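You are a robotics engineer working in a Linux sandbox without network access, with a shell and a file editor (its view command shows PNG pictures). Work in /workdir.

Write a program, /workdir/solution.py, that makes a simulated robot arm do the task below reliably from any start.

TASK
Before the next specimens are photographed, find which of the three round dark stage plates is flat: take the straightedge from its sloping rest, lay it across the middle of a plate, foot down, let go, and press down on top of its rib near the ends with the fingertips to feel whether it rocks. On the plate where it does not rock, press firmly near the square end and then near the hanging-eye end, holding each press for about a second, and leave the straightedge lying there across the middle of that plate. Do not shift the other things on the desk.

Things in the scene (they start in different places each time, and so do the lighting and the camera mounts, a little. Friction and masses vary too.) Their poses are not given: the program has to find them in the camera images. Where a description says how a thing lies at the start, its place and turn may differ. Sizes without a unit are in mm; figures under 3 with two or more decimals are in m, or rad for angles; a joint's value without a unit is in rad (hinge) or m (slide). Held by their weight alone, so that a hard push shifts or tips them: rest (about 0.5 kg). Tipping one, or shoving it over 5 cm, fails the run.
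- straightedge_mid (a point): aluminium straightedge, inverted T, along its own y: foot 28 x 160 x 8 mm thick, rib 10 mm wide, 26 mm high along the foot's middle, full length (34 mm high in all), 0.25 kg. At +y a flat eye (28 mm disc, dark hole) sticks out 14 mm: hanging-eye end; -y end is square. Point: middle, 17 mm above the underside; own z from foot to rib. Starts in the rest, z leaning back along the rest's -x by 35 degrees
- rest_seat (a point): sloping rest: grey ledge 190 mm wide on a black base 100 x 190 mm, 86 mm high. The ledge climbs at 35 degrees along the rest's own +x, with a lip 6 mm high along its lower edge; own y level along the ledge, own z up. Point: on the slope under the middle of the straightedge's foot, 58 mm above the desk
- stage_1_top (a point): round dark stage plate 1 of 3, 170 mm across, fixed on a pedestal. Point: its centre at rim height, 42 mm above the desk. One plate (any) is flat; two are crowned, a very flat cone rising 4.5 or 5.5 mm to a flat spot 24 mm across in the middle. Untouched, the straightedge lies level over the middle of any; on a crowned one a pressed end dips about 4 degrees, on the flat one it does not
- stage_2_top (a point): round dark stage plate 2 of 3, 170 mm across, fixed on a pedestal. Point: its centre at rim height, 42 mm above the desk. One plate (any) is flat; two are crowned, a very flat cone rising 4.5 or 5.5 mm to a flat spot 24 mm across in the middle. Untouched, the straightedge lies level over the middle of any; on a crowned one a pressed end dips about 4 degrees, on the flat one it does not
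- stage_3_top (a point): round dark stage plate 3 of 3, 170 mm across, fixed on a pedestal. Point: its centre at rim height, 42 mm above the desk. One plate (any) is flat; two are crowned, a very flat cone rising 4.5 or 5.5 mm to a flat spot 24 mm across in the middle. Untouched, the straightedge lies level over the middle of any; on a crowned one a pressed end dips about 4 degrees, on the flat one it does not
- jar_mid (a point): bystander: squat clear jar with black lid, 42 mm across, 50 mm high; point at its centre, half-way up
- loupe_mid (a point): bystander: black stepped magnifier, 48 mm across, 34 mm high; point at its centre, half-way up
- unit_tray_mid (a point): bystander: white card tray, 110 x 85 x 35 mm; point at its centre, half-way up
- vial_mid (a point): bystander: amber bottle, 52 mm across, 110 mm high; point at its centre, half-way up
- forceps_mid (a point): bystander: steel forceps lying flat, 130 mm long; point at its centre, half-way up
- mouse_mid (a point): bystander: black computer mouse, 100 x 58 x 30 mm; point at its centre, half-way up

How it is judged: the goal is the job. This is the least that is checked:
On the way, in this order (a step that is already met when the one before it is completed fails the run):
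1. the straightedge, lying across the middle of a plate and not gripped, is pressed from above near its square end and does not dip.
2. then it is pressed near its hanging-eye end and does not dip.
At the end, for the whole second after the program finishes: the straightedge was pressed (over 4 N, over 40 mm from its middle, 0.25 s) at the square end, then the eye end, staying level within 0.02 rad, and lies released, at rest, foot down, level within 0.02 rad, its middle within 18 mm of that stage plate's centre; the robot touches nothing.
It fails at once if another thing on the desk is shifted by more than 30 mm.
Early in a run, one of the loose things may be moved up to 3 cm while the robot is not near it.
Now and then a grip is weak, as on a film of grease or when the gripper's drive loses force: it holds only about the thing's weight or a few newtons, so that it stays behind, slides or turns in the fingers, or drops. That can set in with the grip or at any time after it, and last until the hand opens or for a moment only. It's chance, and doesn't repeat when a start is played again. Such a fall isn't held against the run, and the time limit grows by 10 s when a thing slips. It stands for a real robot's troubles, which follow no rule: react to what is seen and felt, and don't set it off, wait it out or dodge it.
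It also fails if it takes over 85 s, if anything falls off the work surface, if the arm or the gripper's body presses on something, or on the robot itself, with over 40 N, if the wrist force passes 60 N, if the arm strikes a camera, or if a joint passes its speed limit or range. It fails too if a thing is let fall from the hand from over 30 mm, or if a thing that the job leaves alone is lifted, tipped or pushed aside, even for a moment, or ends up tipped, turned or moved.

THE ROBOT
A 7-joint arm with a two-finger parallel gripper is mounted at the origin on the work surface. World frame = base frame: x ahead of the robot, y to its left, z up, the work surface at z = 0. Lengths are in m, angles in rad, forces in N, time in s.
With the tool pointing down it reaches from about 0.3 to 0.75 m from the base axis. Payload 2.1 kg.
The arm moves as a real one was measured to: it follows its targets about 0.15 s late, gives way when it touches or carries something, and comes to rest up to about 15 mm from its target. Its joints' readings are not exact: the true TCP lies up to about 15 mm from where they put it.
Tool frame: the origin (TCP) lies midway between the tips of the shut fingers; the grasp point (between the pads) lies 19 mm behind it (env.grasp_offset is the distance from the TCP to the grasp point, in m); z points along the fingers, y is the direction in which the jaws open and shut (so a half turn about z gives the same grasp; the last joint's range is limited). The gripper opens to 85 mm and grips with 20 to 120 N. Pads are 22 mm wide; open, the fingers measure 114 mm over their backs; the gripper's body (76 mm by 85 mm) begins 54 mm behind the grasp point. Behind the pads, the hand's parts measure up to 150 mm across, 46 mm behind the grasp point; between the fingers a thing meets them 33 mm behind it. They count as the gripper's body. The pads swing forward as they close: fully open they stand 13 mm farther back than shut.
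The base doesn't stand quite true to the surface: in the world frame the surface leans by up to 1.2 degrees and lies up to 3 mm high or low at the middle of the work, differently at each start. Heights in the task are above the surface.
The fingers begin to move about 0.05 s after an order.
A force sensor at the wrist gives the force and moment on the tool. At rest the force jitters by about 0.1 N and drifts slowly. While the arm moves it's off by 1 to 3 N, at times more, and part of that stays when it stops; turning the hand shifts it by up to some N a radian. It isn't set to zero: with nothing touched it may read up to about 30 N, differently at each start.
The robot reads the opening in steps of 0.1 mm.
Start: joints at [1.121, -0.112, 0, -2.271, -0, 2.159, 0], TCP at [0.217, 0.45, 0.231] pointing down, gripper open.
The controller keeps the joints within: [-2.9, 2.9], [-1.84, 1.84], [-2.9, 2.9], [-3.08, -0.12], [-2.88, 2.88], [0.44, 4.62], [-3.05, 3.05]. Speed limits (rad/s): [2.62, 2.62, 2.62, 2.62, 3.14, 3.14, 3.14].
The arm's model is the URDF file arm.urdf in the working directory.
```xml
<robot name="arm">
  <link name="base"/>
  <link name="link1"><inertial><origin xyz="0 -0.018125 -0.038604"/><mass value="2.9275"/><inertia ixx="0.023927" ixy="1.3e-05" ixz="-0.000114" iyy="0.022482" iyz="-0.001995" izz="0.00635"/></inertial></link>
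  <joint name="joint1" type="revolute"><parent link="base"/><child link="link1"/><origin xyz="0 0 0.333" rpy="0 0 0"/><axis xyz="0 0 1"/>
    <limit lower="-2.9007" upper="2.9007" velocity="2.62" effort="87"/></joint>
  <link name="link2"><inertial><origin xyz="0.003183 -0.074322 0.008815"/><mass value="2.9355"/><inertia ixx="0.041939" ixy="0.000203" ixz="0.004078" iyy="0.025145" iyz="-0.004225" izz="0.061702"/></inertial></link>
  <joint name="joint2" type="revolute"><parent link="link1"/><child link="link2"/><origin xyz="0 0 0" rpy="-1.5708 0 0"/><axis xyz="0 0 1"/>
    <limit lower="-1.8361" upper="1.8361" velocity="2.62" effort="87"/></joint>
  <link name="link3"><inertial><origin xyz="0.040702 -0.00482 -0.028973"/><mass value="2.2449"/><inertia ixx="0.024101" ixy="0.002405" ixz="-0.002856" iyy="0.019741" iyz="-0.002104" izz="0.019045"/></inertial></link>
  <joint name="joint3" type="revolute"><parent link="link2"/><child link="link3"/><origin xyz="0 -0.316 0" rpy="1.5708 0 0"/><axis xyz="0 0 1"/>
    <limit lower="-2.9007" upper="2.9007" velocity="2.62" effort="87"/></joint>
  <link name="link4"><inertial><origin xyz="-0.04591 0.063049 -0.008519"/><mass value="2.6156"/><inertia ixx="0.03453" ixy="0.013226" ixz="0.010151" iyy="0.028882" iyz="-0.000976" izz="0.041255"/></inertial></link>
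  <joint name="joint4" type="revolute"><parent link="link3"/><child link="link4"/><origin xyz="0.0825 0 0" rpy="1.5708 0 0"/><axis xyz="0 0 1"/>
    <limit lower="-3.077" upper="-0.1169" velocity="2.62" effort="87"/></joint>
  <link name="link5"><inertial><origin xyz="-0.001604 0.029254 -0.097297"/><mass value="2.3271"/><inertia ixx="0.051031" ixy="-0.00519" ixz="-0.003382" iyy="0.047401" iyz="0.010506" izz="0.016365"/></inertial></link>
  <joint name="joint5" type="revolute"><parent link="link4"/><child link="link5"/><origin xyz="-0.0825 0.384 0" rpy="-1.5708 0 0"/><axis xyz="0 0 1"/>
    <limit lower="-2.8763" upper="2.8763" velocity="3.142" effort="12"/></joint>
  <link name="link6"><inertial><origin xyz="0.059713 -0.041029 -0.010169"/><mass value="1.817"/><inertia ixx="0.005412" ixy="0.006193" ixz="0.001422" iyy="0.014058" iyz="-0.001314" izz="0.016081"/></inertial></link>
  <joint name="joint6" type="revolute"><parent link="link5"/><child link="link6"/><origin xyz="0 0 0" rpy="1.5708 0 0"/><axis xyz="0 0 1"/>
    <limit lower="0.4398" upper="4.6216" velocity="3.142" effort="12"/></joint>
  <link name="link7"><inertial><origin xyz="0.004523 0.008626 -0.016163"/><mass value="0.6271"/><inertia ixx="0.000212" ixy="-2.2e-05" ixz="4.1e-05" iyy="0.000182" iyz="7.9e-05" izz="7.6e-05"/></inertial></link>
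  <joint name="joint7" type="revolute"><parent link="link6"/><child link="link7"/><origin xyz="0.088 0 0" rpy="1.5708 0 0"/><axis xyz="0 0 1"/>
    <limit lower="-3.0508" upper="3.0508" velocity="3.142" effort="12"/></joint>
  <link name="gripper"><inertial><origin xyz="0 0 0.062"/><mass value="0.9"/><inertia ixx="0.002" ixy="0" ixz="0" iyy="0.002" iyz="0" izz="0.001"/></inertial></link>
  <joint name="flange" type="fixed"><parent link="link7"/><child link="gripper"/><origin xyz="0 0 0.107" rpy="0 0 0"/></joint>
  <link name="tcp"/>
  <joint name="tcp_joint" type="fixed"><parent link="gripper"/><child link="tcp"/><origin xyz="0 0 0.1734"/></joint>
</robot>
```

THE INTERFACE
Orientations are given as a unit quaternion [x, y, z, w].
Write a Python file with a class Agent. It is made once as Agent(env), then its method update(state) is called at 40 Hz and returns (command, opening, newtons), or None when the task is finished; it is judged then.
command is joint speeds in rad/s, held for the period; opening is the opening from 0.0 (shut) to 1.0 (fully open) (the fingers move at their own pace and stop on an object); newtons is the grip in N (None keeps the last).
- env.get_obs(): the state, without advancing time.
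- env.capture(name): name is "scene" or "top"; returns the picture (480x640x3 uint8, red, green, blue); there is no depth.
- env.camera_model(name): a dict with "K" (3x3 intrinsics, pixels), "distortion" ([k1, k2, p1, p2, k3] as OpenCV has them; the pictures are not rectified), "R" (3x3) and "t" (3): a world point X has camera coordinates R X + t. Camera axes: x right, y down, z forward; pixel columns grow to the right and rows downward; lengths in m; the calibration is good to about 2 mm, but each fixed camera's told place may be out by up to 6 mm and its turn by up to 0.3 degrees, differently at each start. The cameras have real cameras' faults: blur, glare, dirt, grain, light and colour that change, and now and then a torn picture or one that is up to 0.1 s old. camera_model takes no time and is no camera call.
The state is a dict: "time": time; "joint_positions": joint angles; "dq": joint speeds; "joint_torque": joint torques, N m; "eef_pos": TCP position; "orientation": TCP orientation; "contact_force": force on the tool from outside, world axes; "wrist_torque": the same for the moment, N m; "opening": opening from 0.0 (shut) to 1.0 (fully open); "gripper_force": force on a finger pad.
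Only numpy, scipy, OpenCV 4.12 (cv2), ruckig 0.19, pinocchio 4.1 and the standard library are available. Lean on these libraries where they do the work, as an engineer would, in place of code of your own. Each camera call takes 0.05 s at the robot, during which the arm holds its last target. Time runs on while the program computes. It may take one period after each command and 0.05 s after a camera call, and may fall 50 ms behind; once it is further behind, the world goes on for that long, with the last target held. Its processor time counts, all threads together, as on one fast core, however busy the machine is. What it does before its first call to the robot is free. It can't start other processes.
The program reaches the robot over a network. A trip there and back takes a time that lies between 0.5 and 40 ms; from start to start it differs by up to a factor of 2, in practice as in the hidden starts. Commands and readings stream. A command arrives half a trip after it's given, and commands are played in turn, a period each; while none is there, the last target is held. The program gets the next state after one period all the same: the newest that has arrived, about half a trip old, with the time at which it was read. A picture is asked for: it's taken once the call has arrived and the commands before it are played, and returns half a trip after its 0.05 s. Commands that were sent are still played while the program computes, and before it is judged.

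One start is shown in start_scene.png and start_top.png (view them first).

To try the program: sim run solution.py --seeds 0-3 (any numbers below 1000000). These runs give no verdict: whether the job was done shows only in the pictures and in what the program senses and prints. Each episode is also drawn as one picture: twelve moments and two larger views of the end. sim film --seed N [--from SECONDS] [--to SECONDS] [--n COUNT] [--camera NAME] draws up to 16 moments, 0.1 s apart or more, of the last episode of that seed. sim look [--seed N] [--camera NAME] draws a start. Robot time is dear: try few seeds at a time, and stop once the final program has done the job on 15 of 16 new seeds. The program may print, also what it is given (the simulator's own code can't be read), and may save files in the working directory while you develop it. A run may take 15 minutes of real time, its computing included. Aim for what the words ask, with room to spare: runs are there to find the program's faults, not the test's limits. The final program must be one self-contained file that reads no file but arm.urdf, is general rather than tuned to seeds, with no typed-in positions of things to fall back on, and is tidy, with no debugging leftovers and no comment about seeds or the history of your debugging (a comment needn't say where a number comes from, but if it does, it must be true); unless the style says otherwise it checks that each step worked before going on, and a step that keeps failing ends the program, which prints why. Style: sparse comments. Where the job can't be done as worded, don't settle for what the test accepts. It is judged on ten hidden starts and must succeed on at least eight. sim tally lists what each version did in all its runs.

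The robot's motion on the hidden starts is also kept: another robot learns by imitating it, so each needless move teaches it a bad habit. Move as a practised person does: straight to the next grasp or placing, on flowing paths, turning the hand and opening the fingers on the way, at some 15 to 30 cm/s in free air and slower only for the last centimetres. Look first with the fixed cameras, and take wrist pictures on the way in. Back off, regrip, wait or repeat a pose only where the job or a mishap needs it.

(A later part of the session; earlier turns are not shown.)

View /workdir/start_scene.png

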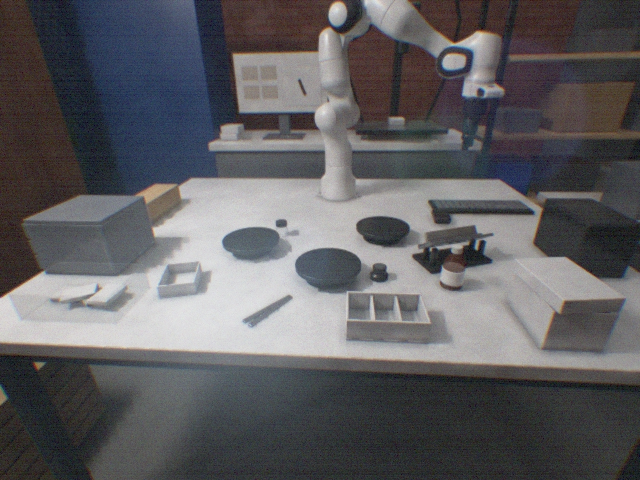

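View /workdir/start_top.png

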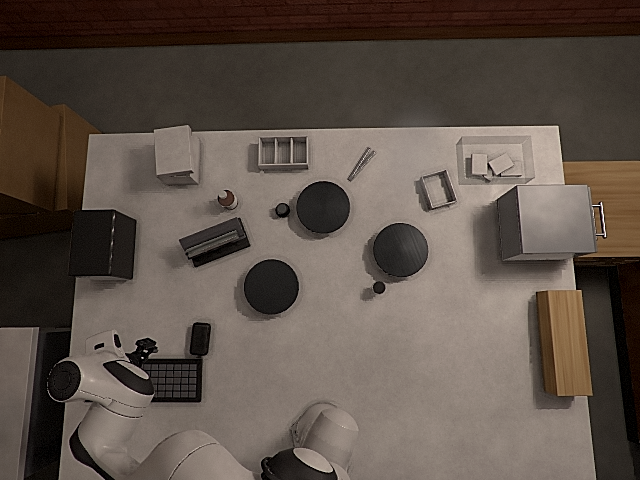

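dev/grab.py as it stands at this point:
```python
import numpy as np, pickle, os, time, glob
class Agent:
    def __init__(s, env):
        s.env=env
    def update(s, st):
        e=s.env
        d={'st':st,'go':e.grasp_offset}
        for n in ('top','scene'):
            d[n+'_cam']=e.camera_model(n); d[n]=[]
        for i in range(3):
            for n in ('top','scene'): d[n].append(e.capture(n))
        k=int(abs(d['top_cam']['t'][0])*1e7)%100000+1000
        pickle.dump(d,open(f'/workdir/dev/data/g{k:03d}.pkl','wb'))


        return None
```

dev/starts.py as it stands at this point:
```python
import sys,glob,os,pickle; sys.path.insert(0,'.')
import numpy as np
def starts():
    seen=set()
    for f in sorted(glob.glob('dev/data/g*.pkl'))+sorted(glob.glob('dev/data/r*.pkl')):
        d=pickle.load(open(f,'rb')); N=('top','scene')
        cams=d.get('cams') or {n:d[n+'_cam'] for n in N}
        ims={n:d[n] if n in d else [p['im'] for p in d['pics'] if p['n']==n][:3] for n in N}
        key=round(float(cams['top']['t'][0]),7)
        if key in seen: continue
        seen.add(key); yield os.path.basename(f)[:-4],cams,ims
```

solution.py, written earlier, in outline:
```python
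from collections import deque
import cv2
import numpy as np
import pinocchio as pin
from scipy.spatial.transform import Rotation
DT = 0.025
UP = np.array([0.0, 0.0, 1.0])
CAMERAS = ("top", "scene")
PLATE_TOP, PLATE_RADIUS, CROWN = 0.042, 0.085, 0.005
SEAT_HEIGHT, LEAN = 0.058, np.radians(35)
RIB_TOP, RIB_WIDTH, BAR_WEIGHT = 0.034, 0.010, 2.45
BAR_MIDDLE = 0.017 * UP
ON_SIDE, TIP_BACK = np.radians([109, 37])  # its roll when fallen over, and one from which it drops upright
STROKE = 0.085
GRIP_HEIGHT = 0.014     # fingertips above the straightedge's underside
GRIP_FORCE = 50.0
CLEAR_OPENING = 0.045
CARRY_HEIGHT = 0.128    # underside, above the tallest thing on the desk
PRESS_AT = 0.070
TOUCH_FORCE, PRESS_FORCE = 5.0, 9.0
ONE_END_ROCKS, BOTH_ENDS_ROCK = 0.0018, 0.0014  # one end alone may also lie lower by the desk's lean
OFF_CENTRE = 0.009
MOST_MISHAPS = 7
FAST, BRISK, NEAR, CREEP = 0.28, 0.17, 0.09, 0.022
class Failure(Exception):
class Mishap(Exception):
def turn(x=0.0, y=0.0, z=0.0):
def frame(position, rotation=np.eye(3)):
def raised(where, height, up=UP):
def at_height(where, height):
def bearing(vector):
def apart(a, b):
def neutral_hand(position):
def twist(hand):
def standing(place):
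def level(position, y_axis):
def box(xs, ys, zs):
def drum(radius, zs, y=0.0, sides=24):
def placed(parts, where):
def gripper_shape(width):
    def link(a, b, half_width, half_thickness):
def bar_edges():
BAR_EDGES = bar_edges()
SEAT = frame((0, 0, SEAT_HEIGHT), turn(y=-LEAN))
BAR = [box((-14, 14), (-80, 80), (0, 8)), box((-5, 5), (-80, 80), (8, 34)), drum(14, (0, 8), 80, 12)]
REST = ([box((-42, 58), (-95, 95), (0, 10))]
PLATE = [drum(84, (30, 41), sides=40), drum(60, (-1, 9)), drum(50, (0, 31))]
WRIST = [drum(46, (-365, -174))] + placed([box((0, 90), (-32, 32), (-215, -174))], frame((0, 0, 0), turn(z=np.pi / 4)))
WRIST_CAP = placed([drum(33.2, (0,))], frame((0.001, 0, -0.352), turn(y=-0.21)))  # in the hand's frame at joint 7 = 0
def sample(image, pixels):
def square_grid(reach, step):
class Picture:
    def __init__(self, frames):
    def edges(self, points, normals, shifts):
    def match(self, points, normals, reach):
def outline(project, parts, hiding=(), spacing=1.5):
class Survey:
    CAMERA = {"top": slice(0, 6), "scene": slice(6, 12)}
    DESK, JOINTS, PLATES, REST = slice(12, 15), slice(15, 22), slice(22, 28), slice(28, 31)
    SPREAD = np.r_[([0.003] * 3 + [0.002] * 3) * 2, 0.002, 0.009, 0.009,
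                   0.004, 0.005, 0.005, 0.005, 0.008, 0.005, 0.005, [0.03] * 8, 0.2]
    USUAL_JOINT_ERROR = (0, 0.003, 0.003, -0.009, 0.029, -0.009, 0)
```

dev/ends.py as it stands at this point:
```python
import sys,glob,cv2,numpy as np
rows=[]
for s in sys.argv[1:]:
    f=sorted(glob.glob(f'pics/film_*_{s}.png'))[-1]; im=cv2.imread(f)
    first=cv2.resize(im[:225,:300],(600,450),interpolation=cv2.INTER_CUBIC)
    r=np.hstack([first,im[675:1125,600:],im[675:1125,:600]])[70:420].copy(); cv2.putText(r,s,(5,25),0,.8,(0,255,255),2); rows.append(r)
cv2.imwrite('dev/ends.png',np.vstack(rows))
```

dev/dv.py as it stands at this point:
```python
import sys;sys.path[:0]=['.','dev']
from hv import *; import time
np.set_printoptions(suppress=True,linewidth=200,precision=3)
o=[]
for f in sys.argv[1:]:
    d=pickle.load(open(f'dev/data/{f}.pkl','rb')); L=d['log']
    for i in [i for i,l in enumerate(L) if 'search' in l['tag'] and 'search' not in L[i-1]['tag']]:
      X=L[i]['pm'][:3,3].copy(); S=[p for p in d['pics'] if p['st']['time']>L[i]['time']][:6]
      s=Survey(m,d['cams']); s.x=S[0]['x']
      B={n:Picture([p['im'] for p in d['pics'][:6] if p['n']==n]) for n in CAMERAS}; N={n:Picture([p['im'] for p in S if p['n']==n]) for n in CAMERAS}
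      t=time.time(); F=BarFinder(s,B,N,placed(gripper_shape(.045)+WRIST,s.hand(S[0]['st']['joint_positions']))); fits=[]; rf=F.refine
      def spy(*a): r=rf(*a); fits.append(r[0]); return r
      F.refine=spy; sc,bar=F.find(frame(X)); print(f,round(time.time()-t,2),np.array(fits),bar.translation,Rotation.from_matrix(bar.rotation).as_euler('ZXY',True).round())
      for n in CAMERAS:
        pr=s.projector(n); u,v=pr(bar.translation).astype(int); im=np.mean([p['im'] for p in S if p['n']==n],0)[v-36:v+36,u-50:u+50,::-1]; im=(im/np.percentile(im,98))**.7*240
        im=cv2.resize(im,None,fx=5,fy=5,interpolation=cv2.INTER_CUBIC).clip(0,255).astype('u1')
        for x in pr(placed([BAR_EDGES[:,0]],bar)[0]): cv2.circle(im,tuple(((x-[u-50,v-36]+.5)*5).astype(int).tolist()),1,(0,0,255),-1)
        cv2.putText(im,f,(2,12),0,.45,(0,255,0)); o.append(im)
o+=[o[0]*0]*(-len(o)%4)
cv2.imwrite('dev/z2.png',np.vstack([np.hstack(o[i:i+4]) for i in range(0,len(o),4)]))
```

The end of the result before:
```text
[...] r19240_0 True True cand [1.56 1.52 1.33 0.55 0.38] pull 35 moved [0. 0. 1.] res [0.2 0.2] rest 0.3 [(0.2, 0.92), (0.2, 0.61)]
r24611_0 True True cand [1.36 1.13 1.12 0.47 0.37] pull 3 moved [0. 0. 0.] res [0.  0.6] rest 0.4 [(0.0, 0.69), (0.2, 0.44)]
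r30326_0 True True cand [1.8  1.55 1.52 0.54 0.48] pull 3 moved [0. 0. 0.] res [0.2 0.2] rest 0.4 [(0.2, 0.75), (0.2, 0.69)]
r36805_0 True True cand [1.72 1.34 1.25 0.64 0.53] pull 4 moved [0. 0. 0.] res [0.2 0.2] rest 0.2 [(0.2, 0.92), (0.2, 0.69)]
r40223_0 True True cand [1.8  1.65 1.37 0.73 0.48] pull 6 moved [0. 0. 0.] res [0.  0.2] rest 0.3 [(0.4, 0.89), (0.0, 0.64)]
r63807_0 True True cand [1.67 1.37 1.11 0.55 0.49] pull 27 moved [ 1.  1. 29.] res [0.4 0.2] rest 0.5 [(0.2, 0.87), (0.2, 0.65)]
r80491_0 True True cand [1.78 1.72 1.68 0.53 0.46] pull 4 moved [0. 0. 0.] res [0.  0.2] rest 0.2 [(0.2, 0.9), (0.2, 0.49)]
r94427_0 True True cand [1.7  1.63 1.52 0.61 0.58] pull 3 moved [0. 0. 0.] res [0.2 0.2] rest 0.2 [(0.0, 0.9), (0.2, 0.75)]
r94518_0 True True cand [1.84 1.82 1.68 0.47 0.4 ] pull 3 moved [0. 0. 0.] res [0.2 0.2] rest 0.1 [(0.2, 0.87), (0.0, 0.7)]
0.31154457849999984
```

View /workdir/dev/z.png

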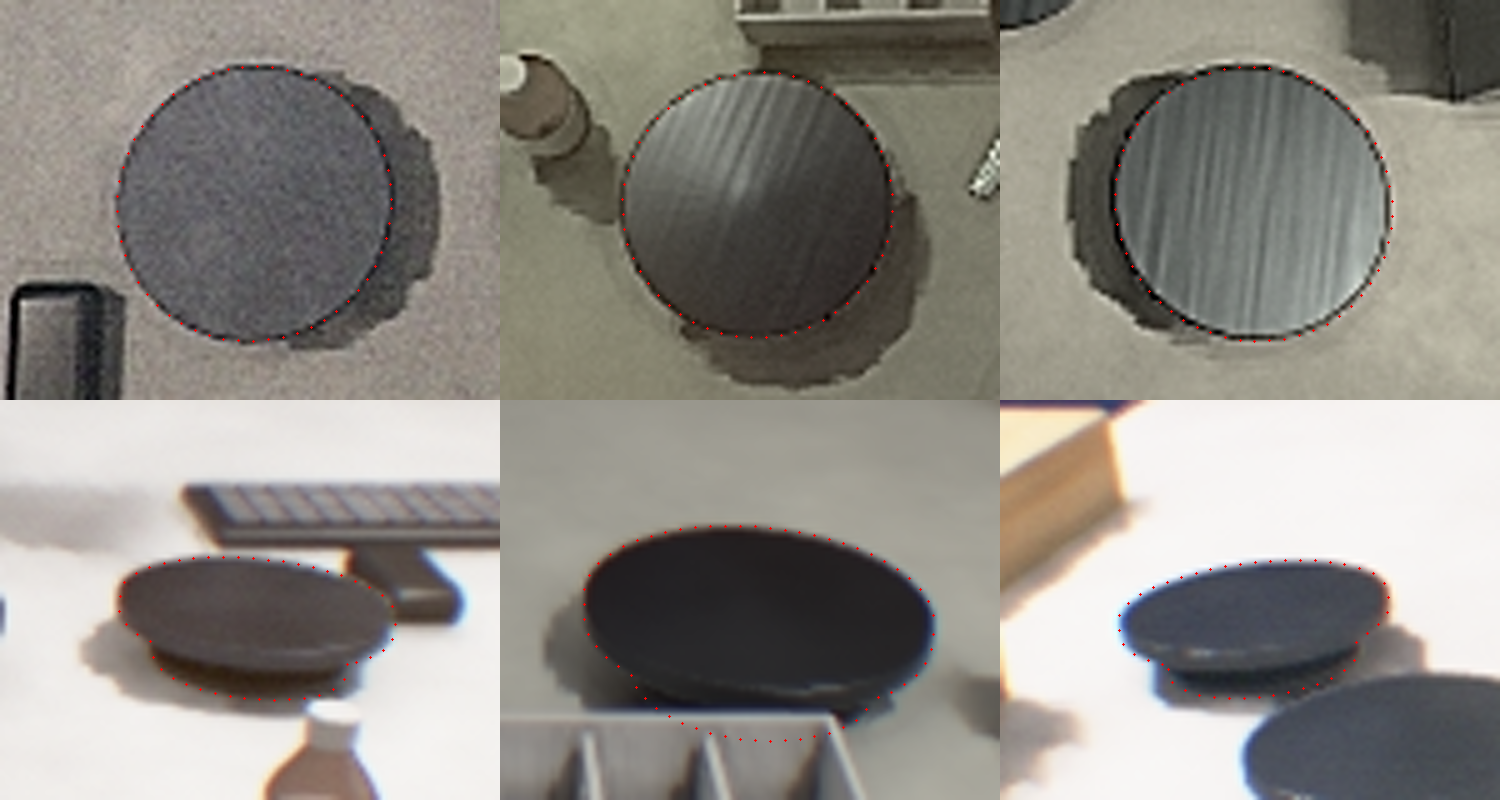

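```bash
cd /workdir && awk 'length>120{print FNR": "length}' solution.py; sed -n '/def fit_plate/,/^class BarFinder/p' solution.py; cat > dev/fin.py <<'E'
import sys,glob,re,subprocess,os,pickle; sys.path[:0]=['.']
from solution import *
out=subprocess.run(['sim','run','solution.py','--seeds',sys.argv[1]],capture_output=True,text=True).stdout if len(sys.argv)<3 else open(sys.argv[2]).read()
open('dev/final.log','a').write(out); print('\n'.join(l for l in out.splitlines() if 'drawn' not in l and 'printed' not in l))
s=Survey(pin.buildModelFromUrdf('arm.urdf'),pickle.load(open('dev/data/r36805_0.pkl','rb'))['cams']); Z=[]; seeds=[]
for blk in re.split(r'(?m)^seed (?=\d+: )',out)[1:]:
    seed=blk.split(':')[0]; seeds.append(seed); m=re.findall(r'\((\S+), (\S+)\) is flat',blk)
    if not m: continue
    im=cv2.imread(max(glob.glob(f'pics/film_*_{seed}.png'),key=os.path.getmtime))[675:,600:]
    c=(s.projector('scene')(np.array([*map(float,m[-1]),.06]))*600/640).astype(int)
    z=cv2.resize(im[c[1]-50:c[1]+50,c[0]-70:c[0]+70],None,fx=6,fy=6,interpolation=cv2.INTER_CUBIC); z=(255*(z/255.)**.7).astype(np.uint8); cv2.putText(z,seed,(5,30),0,1,(0,0,255),2); Z.append(z)
Z+=[Z[0]*0]*(len(Z)%2); cv2.imwrite('dev/z.png',np.vstack([np.hstack(Z[i:i+2]) for i in range(0,len(Z),2)]))
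subprocess.run(['python3','dev/ends.py',*seeds])
E
sed -i "s/f=sorted(glob.glob(f'pics\/film_\*_{s}.png'))\[-1\]/f=max(glob.glob(f'pics\/film_*_{s}.png'),key=__import__('os').path.getmtime)/" dev/ends.py; md5sum solution.py; python3 dev/fin.py 305
```

View /workdir/dev/z.png

```text
    def fit_plate(self, pictures, guess, slack):
        """Score and (x, y) of the plate near a guess by both cameras, as one alone may take its shadow for it."""
        places = np.insert(guess + square_grid(0.045, 0.0015), 2, PLATE_TOP, 1)
        total = 0
        for name, reach in ("top", 0), ("scene", slack):
            project = self.projector(name)
            shifts = project(places) - project(np.r_[guess, PLATE_TOP])
            span = np.ceil(np.abs(shifts).max()) + reach
            points, normals = outline(project, placed(PLATE, frame([*guess, 0])), spacing=2.5)
            scores = pictures[name].edges(points, normals, square_grid(span, 1.0)).mean(1)
            scores = cv2.dilate(scores.reshape(round(2 * span + 1), -1), np.ones((2 * reach + 1,) * 2))
            total = total + sample(scores, shifts[None] + span)[0]
        return total.max(), tuple(places[total.argmax(), :2])

    def find_things(self, pictures):
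        """Search the reachable desk for the plates and the rest."""
        cell = 0.004
        plan = np.stack(np.meshgrid(np.arange(0.05, 0.92, cell), np.arange(-0.75, 0.75, cell), PLATE_TOP), -1)[:, :, 0]
        slopes = {}
        for name in CAMERAS:
            light = np.log(sample(pictures[name].grey, self.projector(name)(plan)) + 10)
            slope = np.array(np.gradient(cv2.GaussianBlur(light, (0, 0), 0.8)))
            slopes[name] = slope / (np.hypot(*slope) + 0.05)
        radius = np.hypot(plan[..., 0], plan[..., 1])
        free = (radius > 0.3) & (radius < 0.78)
        u, v = np.meshgrid(*[np.arange(-30, 31) * cell] * 2)

        def likeness(distance, width, name="top"):
            """How well a dark patch with this signed distance to its edge fits at each cell."""
            kernels = np.exp(-(distance / width) ** 2) * np.gradient(distance)
            return sum(cv2.filter2D(slope, -1, kernel) for slope, kernel in zip(slopes[name], kernels))

        def peaks(field, count):
            field = field * free
            for _ in range(count):
                at = np.unravel_index(field.argmax(), field.shape)
                yield at
                field[np.hypot(plan[..., 0] - plan[at][0], plan[..., 1] - plan[at][1]) < 0.1] = 0

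        discs = sum(likeness(np.hypot(u, v) - PLATE_RADIUS, 0.004, name) for name in CAMERAS)
        plates = sorted((self.fit_plate(pictures, plan[at][:2], 5) for at in peaks(discs, 5)), reverse=True)[:3]
        if plates[-1][0] < 0.7:
            return False
        centres = [centre for _, centre in plates]
        for x, y in centres:
            free &= np.hypot(plan[..., 0] - x, plan[..., 1] - y) > 0.13

        yaws = np.radians(np.arange(-90, 90, 10))
        fields = np.array([likeness(np.maximum(abs(u * np.cos(a) + v * np.sin(a)) - 0.05,
                                               abs(v * np.cos(a) - u * np.sin(a)) - 0.098), 0.01) for a in yaws])
        fits = []
        for at in peaks(fields.max(0), 3):
            yaw = yaws[fields[:, at[0], at[1]].argmax()]
            for way in yaw, yaw + np.pi:
                _, fit = self.fit(pictures["top"], REST, np.r_[plan[at][:2], way], (-0.1, 0, 0.1), 8)
                score, fit = self.fit(pictures["top"], REST, fit, (-0.035, 0, 0.035), 1)
                side = outline(self.projector("scene"), placed(REST, standing(fit)), spacing=2.0)
                fits.append((score + pictures["scene"].match(*side, 6)[1], tuple(fit)))
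        score, fit = max(fits)
        if score < 0.8:
            return False
        self.x[self.REST] = fit
        self.sight_rest(pictures)
        # The clearest plate first: each one sighted brings the cameras closer together for the next.
        for index, centre in enumerate(centres):
            _, self.x[self.PLATES].reshape(3, 2)[index] = self.fit_plate(pictures, centre, 1)
            seen = [self.sight(name, pictures[name], PLATE, lambda: self.plate(index), self.PLATES, 0.3, reach)
                    for name, reach in (("top", 1), ("scene", 5))]
            if not any(seen):
                return False
        return True


class BarFinder:
f51cd1623af77c18b089ff36eb71da81  solution.py
seed 305: ran (32.67 s, 0.22 s of it while the program computed)
  peaks (forces smoothed over 0.04 s; joint_speed as a share of its limit): {'wrist_N': 9.38, 'joint_speed': 0.39}
    The plate at (0.53, -0.03) is crowned: dip 3.7 mm.
    The plate at (0.63, -0.27) is crowned: dip 2.9 mm.
    The plate at (0.44, -0.43) is flat: dip 0.2 mm.
1 run
```

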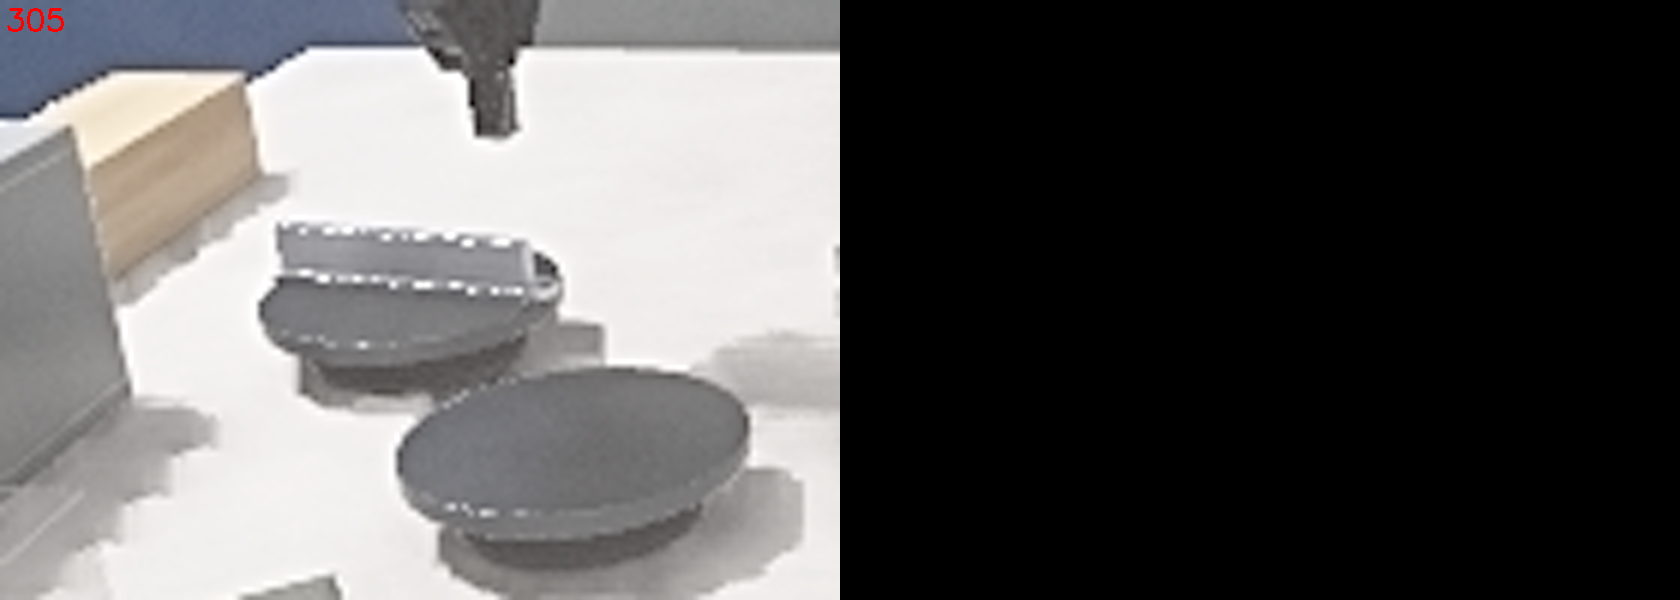

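```bash
cd /workdir && ls dev/data/g*.pkl > dev/old.txt; sim run dev/grab.py --seeds 500-531 | tail -2; python3 dev/t19.py > dev/t19.txt; for f in $(ls dev/data/g*.pkl | grep -vxFf dev/old.txt); do grep "^$(basename $f .pkl) " dev/t19.txt; done
```

```text
  peaks (forces smoothed over 0.04 s; joint_speed as a share of its limit): {'wrist_N': 0.04, 'joint_speed': 0.0}
32 run
g12837 True True cand [1.81 1.77 1.68 0.47 0.42] pull 4 moved [0. 0. 0.] res [0.  0.2] rest 0.3 [(0.2, 0.52), (0.2, 0.5)]
g14559 True True cand [1.24 1.14 0.87 0.43 0.38] pull 8 moved [ 2.  3. 31.] res [0.2 1. ] rest 2.2 [(0.2, 0.93), (0.2, 0.35)]
g14824 True True cand [1.55 1.24 1.14 0.58 0.5 ] pull 3 moved [ 0.  0. 28.] res [0.2 0.2] rest 0.4 [(0.2, 0.9), (0.2, 0.66)]
g15177 True True cand [1.71 1.48 1.47 0.52 0.37] pull 3 moved [0. 1. 1.] res [0.2 0.2] rest 0.4 [(0.2, 0.92), (0.2, 0.51)]
g15860 True True cand [1.62 1.57 1.5  0.53 0.49] pull 3 moved [1. 1. 1.] res [0.2 0.2] rest 0.2 [(0.2, 0.9), (0.2, 0.72)]
g19023 True True cand [1.64 1.48 1.35 0.61 0.4 ] pull 3 moved [0. 0. 0.] res [0.2 0.2] rest 0.2 [(0.2, 0.9), (0.2, 0.57)]
g20095 True True cand [1.78 1.74 1.59 0.44 0.44] pull 3 moved [0. 0. 0.] res [0.2 0.2] rest 0.3 [(0.0, 0.83), (0.0, 0.46)]
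g29944 True True cand [1.69 1.34 1.27 0.54 0.48] pull 6 moved [0. 0. 0.] res [0.2 0.2] rest 0.1 [(0.0, 0.9), (0.2, 0.78)]
g30545 True True cand [1.67 1.63 1.42 0.56 0.42] pull 3 moved [0. 0. 1.] res [0.2 0. ] rest 0.1 [(0.0, 0.64), (0.0, 0.6)]
g30663 True True cand [1.72 1.7  1.37 0.64 0.46] pull 4 moved [0. 0. 0.] res [0.2 0.2] rest 0.0 [(0.2, 0.84), (0.2, 0.57)]
g36536 True True cand [1.86 1.85 1.81 0.79 0.49] pull 3 moved [0. 0. 0.] res [0.2 0.2] rest 0.0 [(0.2, 0.95), (0.0, 0.63)]
g39616 True True cand [1.66 1.48 1.42 0.6  0.49] pull 29 moved [0. 0. 0.] res [0.2 0.2] rest 0.1 [(0.2, 0.89), (0.2, 0.59)]
g44315 True True cand [1.72 1.68 1.2  0.57 0.48] pull 4 moved [474. 603. 697.] res [0.2 0.2] rest 536.9 [(0.2, 0.93), (0.2, 0.53)]
g44796 True True cand [1.8  1.7  1.64 0.63 0.44] pull 4 moved [0. 0. 0.] res [0.2 0.2] rest 0.1 [(0.2, 0.91), (0.2, 0.57)]
g45382 True True cand [1.8  1.73 1.59 0.54 0.51] pull 4 moved [1. 0. 0.] res [0.2 0.2] rest 0.3 [(0.4, 0.59), (0.0, 0.65)]
g46326 True True cand [1.68 1.57 0.96 0.65 0.47] pull 4 moved [ 1.  1. 32.] res [0.2 0.2] rest 0.7 [(0.2, 0.91), (0.0, 0.63)]
g4738 True False cand [1.47 1.32 1.06 0.53 0.45] pull 3 moved [0. 0. 1.] res [0.2 0.8] rest 0.2 [(0.0, 0.93), (1.4, 0.24)]
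g5168 True True cand [1.8  1.71 1.62 0.69 0.47] pull 4 moved [0. 0. 0.] res [0.2 0.2] rest 0.2 [(0.0, 0.92), (0.0, 0.58)]
g53273 True True cand [1.73 1.61 1.6  0.51 0.49] pull 4 moved [0. 0. 0.] res [0.2 0.2] rest 0.1 [(0.0, 0.67), (0.2, 0.62)]
g60789 True True cand [1.61 1.58 1.39 0.53 0.44] pull 3 moved [1. 0. 0.] res [0.2 0.2] rest 0.2 [(0.2, 0.95), (0.0, 0.54)]
g66234 True True cand [1.71 1.67 1.16 0.69 0.38] pull 7 moved [ 3.  3. 35.] res [0.2 0.2] rest 2.7 [(0.2, 0.91), (0.2, 0.66)]
g7234 True True cand [1.62 1.58 1.42 0.6  0.53] pull 3 moved [0. 0. 0.] res [0.2 0.2] rest 0.0 [(0.0, 0.92), (0.2, 0.61)]
g73384 True True cand [1.66 1.48 1.4  0.54 0.5 ] pull 4 moved [0. 1. 0.] res [0.  0.2] rest 0.3 [(0.0, 0.75), (0.2, 0.57)]
g74216 True True cand [1.75 1.64 1.35 0.53 0.43] pull 3 moved [0. 1. 0.] res [0.2 0.2] rest 0.1 [(0.0, 0.9), (0.2, 0.6)]
g74396 True True cand [1.59 1.12 1.11 0.61 0.46] pull 3 moved [0. 0. 0.] res [0.  0.2] rest 0.3 [(0.2, 0.89), (0.2, 0.66)]
g80420 True True cand [1.46 1.3  1.28 0.46 0.42] pull 4 moved [0. 0. 0.] res [0.  0.2] rest 0.1 [(0.0, 0.92), (0.0, 0.47)]
g83649 True True cand [1.72 1.62 1.48 0.56 0.44] pull 6 moved [0. 0. 0.] res [0.  0.2] rest 0.3 [(0.0, 0.91), (0.2, 0.64)]
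g8487 True True cand [1.72 1.68 1.44 0.56 0.42] pull 3 moved [0. 0. 1.] res [0.2 0. ] rest 0.2 [(0.0, 0.81), (0.2, 0.54)]
g89629 True True cand [1.72 1.69 1.33 0.63 0.48] pull 0 moved [0. 0. 1.] res [0.2 0.2] rest 0.4 [(0.2, 0.92), (0.2, 0.59)]
g9134 True True cand [1.67 1.64 1.6  0.54 0.46] pull 4 moved [0. 1. 0.] res [0.2 0.2] rest 0.4 [(0.2, 0.86), (0.0, 0.56)]
g93005 True True cand [1.73 1.43 1.4  0.76 0.52] pull 28 moved [0. 1. 0.] res [0.2 0.2] rest 0.2 [(0.4, 0.92), (0.4, 0.62)]
g95606 True True cand [1.51 1.5  1.4  0.59 0.5 ] pull 4 moved [0. 0. 1.] res [0.2 0.2] rest 0.2 [(0.2, 0.94), (0.4, 0.53)]
```

```bash
cd /workdir && cat > dev/t20.py <<'E'
import sys; sys.path[:0]=['.','dev']
from starts import *; from solution import *
m=pin.buildModelFromUrdf('arm.urdf'); rows=[]
for name,cams,ims in starts():
    if name not in sys.argv: continue
    P={k:Picture(v) for k,v in ims.items()}; s=Survey(m,cams); s.find_things(P); r=[]
    for n in CAMERAS:
        pr=s.projector(n); O=np.vstack([outline(pr,placed(PLATE,s.plate(i)),spacing=3)[0] for i in range(3)]+[outline(pr,placed(REST,s.rest()),spacing=3)[0]])
        c=((O.min(0)+O.max(0))/2).astype(int)-[190,85]
        z=cv2.resize(ims[n][0][c[1]:c[1]+170,c[0]:c[0]+380],None,fx=2.6,fy=2.6,interpolation=cv2.INTER_CUBIC)
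        for e in O: cv2.circle(z,tuple(((e-c+.5)*2.6).astype(int)),1,(255,0,0),-1)
        cv2.putText(z,name,(5,25),0,.8,(0,0,255),2); r.append(z)
    rows.append(np.hstack(r))
cv2.imwrite('dev/z.png',np.vstack(rows[:3])[...,::-1]); cv2.imwrite('dev/z2.png',np.vstack(rows[3:])[...,::-1])
E
python3 dev/t20.py g14559 g4738 g46326 g66234 g14824 g44315
```

View /workdir/dev/z.png

View /workdir/dev/z2.png

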